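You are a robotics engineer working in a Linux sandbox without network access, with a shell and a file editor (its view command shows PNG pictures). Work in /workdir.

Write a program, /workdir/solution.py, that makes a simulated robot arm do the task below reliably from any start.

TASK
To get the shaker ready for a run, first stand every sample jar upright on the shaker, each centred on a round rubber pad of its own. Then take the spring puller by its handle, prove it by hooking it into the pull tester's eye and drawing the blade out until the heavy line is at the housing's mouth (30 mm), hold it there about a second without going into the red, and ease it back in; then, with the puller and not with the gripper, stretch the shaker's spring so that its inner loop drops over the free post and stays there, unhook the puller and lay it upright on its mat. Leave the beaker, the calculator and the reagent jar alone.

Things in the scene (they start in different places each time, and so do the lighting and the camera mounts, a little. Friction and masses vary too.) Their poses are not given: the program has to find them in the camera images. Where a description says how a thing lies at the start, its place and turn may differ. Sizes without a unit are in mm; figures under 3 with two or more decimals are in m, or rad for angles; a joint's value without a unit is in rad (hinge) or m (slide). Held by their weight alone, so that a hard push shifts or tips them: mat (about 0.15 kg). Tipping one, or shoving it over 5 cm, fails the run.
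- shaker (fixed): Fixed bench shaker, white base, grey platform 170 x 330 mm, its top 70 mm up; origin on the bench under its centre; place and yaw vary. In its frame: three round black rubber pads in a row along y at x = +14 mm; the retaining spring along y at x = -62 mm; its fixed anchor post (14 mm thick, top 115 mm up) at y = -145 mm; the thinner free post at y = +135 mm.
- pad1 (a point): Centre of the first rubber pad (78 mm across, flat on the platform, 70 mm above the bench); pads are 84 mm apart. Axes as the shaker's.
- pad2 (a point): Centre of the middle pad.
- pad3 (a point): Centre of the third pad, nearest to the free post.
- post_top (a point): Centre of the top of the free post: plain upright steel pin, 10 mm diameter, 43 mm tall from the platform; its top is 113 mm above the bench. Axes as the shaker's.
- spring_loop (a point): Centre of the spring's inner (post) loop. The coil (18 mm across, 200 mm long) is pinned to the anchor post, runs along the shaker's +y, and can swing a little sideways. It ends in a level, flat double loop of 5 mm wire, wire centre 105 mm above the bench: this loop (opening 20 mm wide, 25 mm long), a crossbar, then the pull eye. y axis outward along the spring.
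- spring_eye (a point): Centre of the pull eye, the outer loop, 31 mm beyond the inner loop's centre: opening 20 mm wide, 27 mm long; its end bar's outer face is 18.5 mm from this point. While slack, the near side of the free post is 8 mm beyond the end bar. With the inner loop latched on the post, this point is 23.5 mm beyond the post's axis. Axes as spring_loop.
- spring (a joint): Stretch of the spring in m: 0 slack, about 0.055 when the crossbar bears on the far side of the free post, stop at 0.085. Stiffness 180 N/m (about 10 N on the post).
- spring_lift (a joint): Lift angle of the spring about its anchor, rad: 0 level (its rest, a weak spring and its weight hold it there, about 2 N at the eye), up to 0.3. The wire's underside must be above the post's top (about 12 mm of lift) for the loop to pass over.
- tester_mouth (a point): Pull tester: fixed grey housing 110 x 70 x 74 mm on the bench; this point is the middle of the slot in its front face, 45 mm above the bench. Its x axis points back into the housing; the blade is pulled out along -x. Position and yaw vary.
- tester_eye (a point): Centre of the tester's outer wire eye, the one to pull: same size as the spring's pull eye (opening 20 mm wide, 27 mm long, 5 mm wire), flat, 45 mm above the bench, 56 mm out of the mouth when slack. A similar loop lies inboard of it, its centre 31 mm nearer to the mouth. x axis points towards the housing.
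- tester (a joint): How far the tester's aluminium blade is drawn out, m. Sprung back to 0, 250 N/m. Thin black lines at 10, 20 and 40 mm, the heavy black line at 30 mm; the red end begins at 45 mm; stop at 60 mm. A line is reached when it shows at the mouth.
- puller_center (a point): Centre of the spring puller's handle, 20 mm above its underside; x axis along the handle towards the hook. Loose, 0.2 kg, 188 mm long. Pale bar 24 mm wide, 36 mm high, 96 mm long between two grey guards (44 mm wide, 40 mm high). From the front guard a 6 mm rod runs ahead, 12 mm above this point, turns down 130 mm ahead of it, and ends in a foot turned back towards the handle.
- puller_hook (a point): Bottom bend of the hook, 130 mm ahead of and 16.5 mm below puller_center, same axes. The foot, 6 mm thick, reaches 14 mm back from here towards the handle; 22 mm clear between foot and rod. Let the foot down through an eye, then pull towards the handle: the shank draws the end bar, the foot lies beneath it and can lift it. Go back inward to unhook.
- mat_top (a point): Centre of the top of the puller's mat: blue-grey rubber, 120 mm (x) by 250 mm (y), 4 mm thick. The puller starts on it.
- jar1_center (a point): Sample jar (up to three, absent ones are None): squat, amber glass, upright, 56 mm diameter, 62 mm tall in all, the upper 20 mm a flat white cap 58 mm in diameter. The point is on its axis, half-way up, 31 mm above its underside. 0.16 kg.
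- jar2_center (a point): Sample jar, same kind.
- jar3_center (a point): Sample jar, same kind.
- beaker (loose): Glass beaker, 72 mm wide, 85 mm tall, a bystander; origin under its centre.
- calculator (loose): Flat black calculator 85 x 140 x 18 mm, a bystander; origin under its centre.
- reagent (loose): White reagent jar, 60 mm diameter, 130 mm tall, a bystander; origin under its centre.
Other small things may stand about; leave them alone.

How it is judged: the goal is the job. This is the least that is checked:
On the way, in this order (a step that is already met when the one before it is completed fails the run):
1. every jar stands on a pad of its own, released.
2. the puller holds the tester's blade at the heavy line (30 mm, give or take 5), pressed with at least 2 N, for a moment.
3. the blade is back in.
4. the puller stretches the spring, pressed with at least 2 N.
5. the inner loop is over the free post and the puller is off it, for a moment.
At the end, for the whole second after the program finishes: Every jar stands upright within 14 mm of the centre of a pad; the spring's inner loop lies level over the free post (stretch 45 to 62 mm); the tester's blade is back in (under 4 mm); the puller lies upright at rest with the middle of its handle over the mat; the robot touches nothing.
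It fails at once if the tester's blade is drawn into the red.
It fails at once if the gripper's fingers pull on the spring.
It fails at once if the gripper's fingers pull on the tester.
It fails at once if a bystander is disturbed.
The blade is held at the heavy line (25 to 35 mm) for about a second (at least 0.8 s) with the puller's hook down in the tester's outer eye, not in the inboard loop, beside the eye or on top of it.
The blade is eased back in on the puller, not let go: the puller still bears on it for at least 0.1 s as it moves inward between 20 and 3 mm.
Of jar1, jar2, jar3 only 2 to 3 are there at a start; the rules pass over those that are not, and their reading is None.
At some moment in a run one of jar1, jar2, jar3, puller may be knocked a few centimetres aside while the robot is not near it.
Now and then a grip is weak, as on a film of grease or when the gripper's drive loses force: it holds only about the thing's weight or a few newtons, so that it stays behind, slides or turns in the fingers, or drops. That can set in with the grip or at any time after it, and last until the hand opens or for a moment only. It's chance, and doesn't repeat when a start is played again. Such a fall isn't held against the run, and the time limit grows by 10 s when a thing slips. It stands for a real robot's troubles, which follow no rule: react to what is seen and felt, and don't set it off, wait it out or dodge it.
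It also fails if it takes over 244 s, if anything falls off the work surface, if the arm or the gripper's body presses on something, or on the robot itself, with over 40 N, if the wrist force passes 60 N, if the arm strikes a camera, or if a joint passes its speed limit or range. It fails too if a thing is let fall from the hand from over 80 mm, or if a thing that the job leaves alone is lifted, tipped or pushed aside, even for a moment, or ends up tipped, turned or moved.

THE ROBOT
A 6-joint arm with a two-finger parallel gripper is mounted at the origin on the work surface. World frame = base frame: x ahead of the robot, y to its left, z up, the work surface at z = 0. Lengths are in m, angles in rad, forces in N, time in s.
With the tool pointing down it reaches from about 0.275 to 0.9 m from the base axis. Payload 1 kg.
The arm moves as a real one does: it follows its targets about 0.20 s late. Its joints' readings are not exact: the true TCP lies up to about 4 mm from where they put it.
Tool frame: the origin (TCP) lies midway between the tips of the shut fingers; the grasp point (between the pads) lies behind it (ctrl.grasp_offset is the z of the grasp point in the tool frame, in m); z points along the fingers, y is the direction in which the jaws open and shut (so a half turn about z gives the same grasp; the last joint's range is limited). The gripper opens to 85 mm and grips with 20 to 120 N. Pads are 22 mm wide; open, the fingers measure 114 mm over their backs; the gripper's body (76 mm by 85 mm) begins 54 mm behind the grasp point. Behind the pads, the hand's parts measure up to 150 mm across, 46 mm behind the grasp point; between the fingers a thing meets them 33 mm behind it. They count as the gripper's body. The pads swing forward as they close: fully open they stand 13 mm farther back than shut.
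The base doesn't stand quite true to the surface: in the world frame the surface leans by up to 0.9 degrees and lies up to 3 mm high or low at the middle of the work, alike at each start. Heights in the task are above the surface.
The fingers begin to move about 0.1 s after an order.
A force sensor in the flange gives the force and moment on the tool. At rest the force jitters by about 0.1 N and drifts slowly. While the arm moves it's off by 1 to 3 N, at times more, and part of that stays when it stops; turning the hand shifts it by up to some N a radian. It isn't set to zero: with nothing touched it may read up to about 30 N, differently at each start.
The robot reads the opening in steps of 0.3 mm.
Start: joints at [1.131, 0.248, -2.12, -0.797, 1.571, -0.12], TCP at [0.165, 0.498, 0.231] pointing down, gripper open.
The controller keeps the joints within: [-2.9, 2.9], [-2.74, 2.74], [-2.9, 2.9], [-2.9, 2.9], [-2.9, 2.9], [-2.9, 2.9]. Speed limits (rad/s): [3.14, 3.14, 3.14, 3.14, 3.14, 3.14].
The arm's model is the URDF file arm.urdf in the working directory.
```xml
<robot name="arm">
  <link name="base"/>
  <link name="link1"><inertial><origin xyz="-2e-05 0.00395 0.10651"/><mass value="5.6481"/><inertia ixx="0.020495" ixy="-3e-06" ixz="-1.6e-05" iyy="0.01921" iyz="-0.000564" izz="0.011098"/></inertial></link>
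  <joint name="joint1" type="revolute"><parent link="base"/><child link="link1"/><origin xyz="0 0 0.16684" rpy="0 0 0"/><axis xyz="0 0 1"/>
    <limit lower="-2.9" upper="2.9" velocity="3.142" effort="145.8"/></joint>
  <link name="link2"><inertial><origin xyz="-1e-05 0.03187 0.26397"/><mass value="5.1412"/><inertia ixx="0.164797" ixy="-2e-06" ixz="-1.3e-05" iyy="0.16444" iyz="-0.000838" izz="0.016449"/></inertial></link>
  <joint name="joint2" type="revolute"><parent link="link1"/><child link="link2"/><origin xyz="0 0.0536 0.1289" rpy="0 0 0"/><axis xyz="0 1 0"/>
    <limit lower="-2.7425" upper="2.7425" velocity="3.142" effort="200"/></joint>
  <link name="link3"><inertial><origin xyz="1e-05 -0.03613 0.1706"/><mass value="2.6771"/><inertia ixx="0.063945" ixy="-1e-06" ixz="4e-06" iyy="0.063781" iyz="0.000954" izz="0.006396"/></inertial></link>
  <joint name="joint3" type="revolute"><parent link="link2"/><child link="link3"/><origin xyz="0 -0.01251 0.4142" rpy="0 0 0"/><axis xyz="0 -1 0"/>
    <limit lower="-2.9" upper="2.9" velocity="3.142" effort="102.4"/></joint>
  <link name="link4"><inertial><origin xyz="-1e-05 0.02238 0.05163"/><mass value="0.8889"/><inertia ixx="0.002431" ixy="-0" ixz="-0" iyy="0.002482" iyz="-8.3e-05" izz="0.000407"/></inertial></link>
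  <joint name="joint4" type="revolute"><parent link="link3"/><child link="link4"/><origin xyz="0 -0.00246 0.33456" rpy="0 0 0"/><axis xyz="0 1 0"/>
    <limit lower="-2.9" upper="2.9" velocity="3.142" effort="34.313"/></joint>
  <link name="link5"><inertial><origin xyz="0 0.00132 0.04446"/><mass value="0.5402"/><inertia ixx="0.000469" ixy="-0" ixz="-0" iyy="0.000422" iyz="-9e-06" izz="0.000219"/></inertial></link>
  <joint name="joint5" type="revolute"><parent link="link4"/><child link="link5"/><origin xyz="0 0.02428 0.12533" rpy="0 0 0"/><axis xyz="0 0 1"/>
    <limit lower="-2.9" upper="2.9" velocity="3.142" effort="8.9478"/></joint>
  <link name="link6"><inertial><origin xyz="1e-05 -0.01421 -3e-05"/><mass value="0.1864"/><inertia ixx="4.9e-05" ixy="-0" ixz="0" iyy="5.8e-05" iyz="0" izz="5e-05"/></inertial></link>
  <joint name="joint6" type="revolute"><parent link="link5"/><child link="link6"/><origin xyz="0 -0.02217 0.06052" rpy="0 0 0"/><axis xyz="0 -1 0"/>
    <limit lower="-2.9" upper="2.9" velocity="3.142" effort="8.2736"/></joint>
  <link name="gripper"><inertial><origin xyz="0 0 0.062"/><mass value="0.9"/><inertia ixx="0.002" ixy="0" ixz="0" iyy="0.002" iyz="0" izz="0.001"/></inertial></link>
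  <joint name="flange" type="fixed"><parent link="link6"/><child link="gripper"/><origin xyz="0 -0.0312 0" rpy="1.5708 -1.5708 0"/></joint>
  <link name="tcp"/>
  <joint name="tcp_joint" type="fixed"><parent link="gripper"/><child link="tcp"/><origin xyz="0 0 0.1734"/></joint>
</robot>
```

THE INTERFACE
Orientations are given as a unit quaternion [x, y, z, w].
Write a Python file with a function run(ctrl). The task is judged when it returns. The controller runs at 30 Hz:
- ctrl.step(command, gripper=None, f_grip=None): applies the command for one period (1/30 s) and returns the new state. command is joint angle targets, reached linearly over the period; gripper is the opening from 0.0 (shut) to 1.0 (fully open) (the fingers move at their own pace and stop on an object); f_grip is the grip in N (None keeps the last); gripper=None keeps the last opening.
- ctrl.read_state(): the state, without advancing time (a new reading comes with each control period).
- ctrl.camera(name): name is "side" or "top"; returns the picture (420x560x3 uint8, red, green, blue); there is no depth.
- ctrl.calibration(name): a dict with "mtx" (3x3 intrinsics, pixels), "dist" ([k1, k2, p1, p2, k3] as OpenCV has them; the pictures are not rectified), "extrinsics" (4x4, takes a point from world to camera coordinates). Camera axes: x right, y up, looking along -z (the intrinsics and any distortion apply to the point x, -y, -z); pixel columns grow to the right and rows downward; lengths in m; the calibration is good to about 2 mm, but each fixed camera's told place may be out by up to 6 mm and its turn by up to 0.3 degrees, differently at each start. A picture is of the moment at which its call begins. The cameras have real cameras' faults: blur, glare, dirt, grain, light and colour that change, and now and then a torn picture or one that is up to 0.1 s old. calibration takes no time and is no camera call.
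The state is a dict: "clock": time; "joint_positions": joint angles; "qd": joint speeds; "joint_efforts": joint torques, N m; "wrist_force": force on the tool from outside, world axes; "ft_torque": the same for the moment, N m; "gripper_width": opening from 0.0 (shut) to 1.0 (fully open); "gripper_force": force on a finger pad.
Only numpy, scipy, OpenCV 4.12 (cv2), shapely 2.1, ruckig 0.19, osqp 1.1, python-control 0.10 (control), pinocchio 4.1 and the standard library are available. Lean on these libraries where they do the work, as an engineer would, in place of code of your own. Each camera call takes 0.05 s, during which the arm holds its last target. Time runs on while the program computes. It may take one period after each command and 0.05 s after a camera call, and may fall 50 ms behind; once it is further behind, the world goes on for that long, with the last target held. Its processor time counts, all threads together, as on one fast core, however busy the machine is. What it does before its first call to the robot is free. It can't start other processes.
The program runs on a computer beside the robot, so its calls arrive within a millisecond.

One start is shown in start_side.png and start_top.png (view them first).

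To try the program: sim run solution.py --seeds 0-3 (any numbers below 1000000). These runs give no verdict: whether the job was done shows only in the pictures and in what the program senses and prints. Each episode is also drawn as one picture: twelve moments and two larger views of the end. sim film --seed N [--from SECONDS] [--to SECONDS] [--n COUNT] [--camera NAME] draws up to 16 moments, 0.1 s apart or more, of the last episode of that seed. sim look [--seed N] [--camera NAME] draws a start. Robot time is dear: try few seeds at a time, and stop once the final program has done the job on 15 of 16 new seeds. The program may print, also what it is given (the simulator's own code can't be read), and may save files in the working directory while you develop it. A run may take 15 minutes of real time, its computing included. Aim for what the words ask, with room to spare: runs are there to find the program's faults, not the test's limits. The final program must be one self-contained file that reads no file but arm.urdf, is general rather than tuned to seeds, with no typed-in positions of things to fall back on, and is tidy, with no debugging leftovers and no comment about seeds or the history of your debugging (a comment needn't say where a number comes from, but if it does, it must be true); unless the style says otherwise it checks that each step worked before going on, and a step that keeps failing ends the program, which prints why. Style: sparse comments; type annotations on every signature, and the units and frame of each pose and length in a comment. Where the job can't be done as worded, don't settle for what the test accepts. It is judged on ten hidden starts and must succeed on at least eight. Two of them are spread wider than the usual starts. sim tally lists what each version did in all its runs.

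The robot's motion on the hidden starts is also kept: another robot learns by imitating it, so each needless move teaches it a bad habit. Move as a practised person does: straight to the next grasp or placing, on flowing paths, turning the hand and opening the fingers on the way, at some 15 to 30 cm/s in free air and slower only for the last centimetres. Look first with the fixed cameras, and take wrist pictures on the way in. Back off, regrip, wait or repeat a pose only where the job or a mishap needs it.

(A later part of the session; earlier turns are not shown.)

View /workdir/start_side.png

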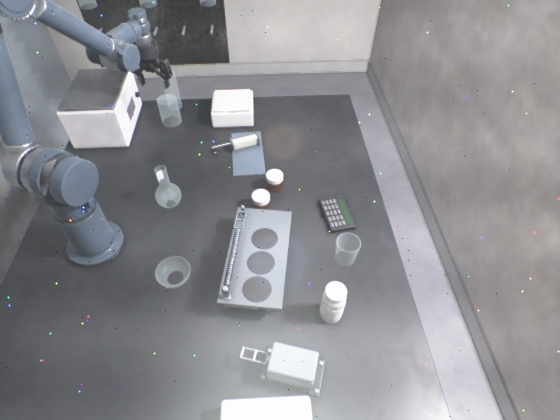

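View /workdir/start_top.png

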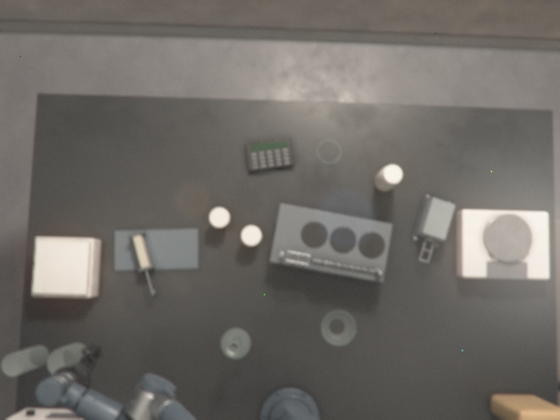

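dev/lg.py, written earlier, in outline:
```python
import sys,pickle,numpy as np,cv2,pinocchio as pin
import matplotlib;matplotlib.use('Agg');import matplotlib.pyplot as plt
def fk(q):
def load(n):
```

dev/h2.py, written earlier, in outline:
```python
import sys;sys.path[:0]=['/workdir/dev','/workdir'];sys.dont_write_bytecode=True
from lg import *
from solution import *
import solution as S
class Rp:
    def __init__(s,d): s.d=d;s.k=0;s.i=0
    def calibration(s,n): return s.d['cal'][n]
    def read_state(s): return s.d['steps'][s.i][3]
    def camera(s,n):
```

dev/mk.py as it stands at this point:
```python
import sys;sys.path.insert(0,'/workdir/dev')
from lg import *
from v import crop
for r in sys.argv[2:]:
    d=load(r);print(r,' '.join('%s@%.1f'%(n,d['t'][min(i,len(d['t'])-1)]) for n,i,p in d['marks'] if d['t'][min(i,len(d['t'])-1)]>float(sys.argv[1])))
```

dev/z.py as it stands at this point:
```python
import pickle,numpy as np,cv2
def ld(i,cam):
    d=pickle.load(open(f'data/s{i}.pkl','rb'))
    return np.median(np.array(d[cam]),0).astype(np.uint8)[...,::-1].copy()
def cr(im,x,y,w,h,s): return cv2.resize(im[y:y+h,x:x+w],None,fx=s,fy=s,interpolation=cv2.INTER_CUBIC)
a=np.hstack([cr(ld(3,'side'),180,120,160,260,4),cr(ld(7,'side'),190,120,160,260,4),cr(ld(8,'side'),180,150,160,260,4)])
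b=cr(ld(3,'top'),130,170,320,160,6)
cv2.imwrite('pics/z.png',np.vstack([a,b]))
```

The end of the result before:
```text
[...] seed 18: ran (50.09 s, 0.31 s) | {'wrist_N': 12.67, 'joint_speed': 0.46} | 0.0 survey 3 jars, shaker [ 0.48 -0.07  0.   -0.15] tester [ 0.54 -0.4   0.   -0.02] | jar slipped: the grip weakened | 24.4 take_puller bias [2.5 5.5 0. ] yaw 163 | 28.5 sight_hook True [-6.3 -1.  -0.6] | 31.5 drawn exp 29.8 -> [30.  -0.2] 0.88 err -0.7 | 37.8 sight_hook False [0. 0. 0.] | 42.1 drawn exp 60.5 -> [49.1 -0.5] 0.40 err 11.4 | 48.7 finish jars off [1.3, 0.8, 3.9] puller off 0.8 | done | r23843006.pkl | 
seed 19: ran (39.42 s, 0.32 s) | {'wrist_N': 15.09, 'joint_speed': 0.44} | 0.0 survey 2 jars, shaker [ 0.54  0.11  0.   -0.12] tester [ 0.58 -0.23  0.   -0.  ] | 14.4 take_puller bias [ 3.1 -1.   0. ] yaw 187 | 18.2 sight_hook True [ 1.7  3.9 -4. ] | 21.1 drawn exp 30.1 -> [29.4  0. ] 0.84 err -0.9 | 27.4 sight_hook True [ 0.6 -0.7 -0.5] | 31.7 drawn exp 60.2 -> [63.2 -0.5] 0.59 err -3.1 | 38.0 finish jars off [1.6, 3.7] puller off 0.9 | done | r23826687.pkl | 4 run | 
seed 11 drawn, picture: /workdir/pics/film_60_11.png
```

```bash
cd /workdir; sim film --seed 12 --from 20 --to 38 --n 12 --camera side; python3 dev/mk.py 14 23850935 | cut -c1-330; python3 - <<'E'
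import sys;sys.path.insert(0,'/workdir/dev')
from lg import *
d=load(23850935);o=[]
for n,i,im in d['pics']:
    t=d['t'][min(i,len(d['t'])-1)]
    if 19<t<35 and n=='top':
        im=cv2.resize(im[130:330,130:430,::-1],None,fx=1.5,fy=1.5);cv2.putText(im,'%.1f'%t,(5,20),0,.7,(0,0,255),2);o.append(im)
o+=[o[0]*0]*(-len(o)%4);cv2.imwrite('pics/z.png',np.vstack([np.hstack(o[k:k+4]) for k in range(0,len(o),4)]))
E
```

View /workdir/pics/z.png

```text
picture: /workdir/pics/part_0_12.png
23850935 move_jar@16.3 review@19.8 reach_for@19.9 review@22.6 reach_for@22.6 move_jar@25.4 review@28.1 reach_for@28.1 review@31.2 review@33.3 reach_for@33.3 hook_in@36.1 sight_hook@40.5 drawn@40.5 prove@41.8 drawn@43.4 lift_out@45.6 hook_in@46.3 sight_hook@49.6 drawn@49.6 latch@51.0 drawn@53.9 lift_out@55.5 finish@56.5 lay_down@
```

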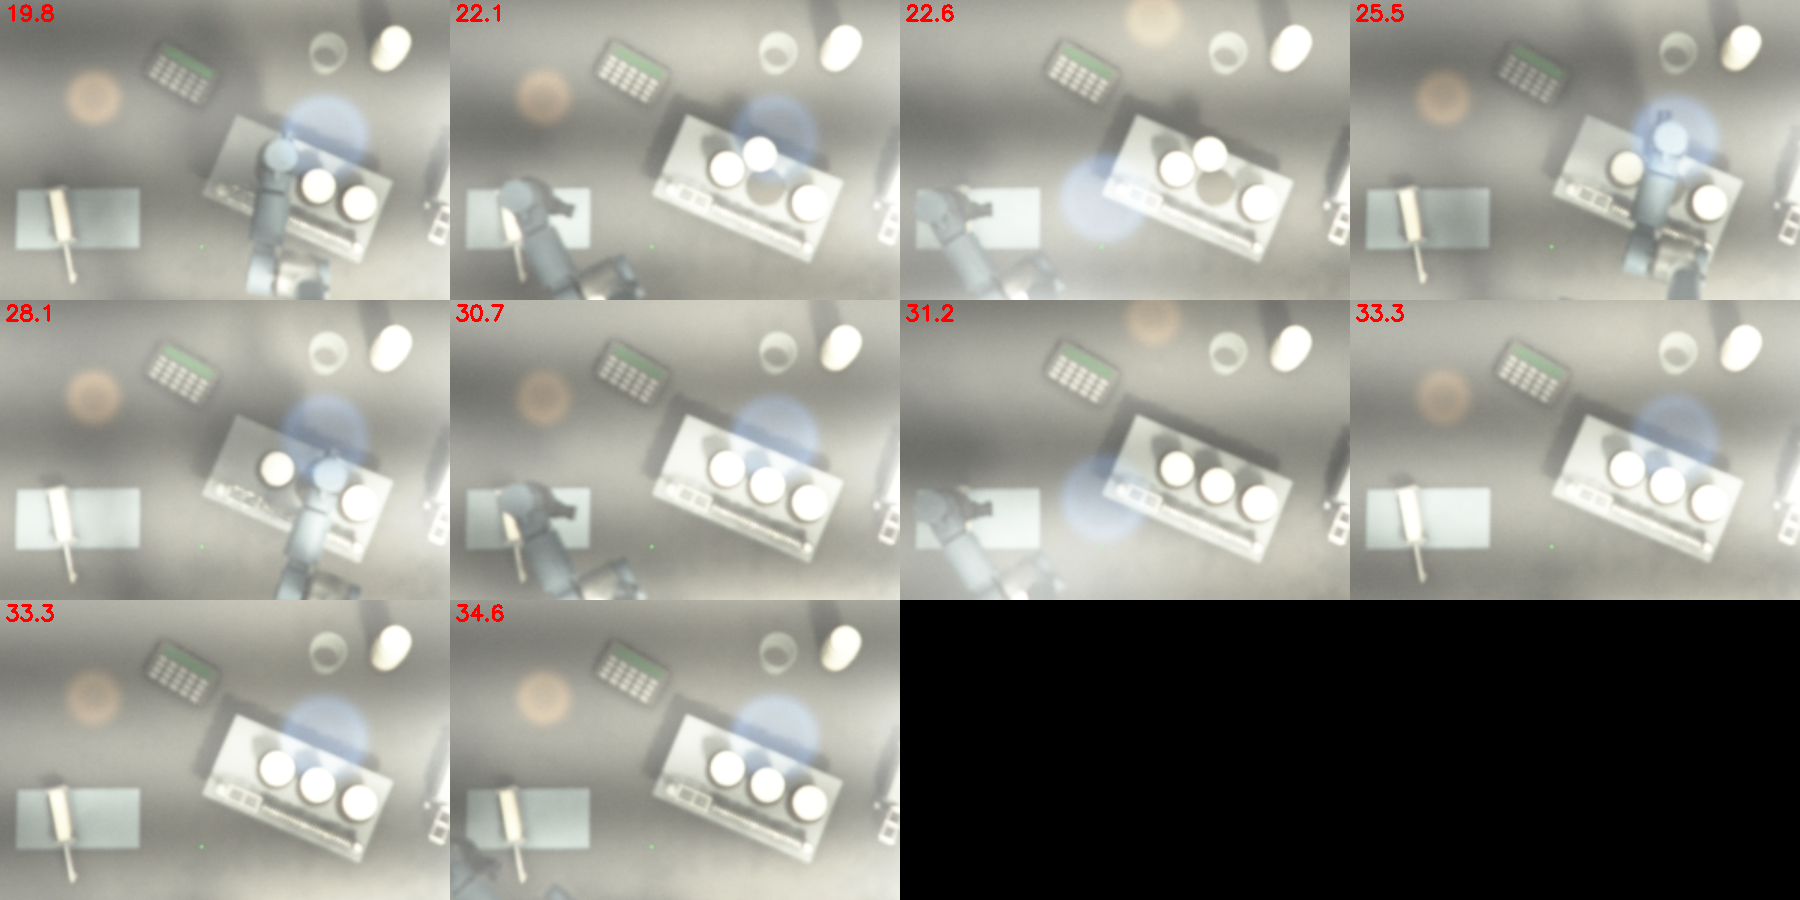

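View /workdir/pics/part_0_12.png

```bash
cd /workdir; cat > dev/t4.py <<'E'
import sys;sys.path[:0]=['dev','.'];sys.dont_write_bytecode=True
from h2 import *
np.set_printoptions(precision=2)
for r in sys.argv[1:]:
    d=load(r);c=Rp(d);J=Job(c);e=J.eyes
    i=[m for m in d['marks'] if m[0]=='hook_in'][0][1]
    k=[k for k,p in enumerate(d['pics']) if p[0]=='side' and p[1]<i-25][-1];c.k=k;e.side.snap()
    p=J.puller.side_pose
    if p is None: print(r,'blind');continue
    o=[e.refine(PULLER,p+np.r_[heading(p[3])*s,0],[e.side],(3,2,2)) for s in(0,-.015,.015,-.03,.03,-.045,.045)]
    print(r,' '.join('%.2f(%.0f)'%(x.support[0],apart(x.pose,p)*1e3) for x in o))
E
python3 dev/t4.py 23850935 23853389 23843006 23826687 23126801 23120193 23120950 23182562 23185038 23195878 23411837 23435720 23464162 23470500 23476432 23490545 23541499
```

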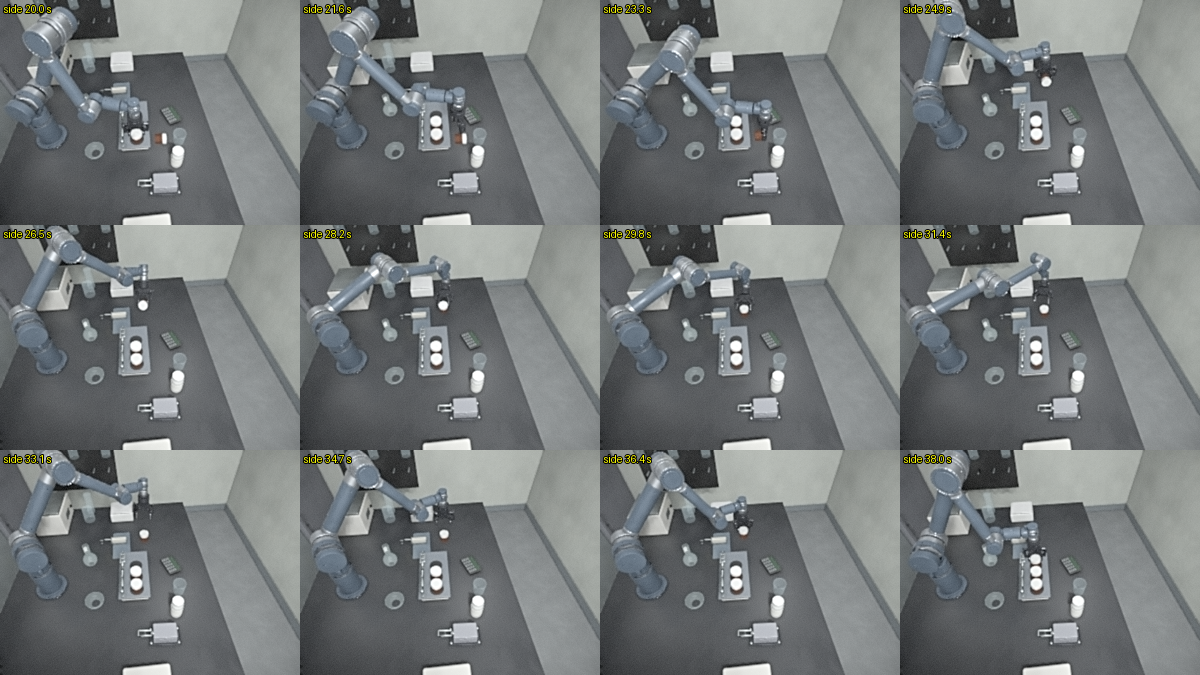

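```text
23850935 blind
23853389 0.20(4) 0.24(13) 0.21(24) 0.20(26) 0.21(25) 0.24(47) 0.25(39)
23843006 0.21(6) 0.17(22) 0.23(9) 0.16(25) 0.22(31) 0.21(46) 0.26(61)
23826687 0.21(16) 0.31(23) 0.21(24) 0.24(34) 0.22(41) 0.26(50) 0.07(40)
23126801 0.46(0) 0.45(15) 0.47(19) 0.42(29) 0.34(29) 0.36(45) 0.25(45)
23120193 0.51(1) 0.47(16) 0.45(9) 0.47(35) 0.44(27) 0.63(49) 0.46(35)
23120950 blind
23182562 0.93(0) 0.93(0) 0.86(11) 0.69(27) 0.68(39) 0.61(37) 0.68(39)
23185038 0.27(3) 0.24(19) 0.27(3) 0.26(26) 0.26(33) 0.31(47) 0.28(46)
23195878 0.14(6) 0.12(8) 0.11(22) 0.14(26) 0.11(22) 0.07(47) 0.08(36)
23411837 0.80(1) 0.63(20) 0.81(1) 0.62(33) 0.58(38) 0.54(53) 0.58(38)
23435720 0.86(0) 0.76(9) 0.79(9) 0.52(33) 0.66(28) 0.49(36) 0.57(48)
23464162 0.23(2) 0.27(20) 0.30(14) 0.27(21) 0.21(28) 0.31(51) 0.26(43)
23470500 0.47(5) 0.45(15) 0.45(15) 0.32(32) 0.38(36) 0.30(49) 0.37(44)
23476432 0.49(3) 0.39(14) 0.39(19) 0.31(30) 0.28(39) 0.29(45) 0.30(40)
23490545 0.28(2) 0.58(20) 0.25(18) 0.55(33) 0.20(24) 0.24(53) 0.22(38)
23541499 0.75(1) 0.58(21) 0.63(7) 0.56(21) 0.54(33) 0.44(56) 0.47(53)
```

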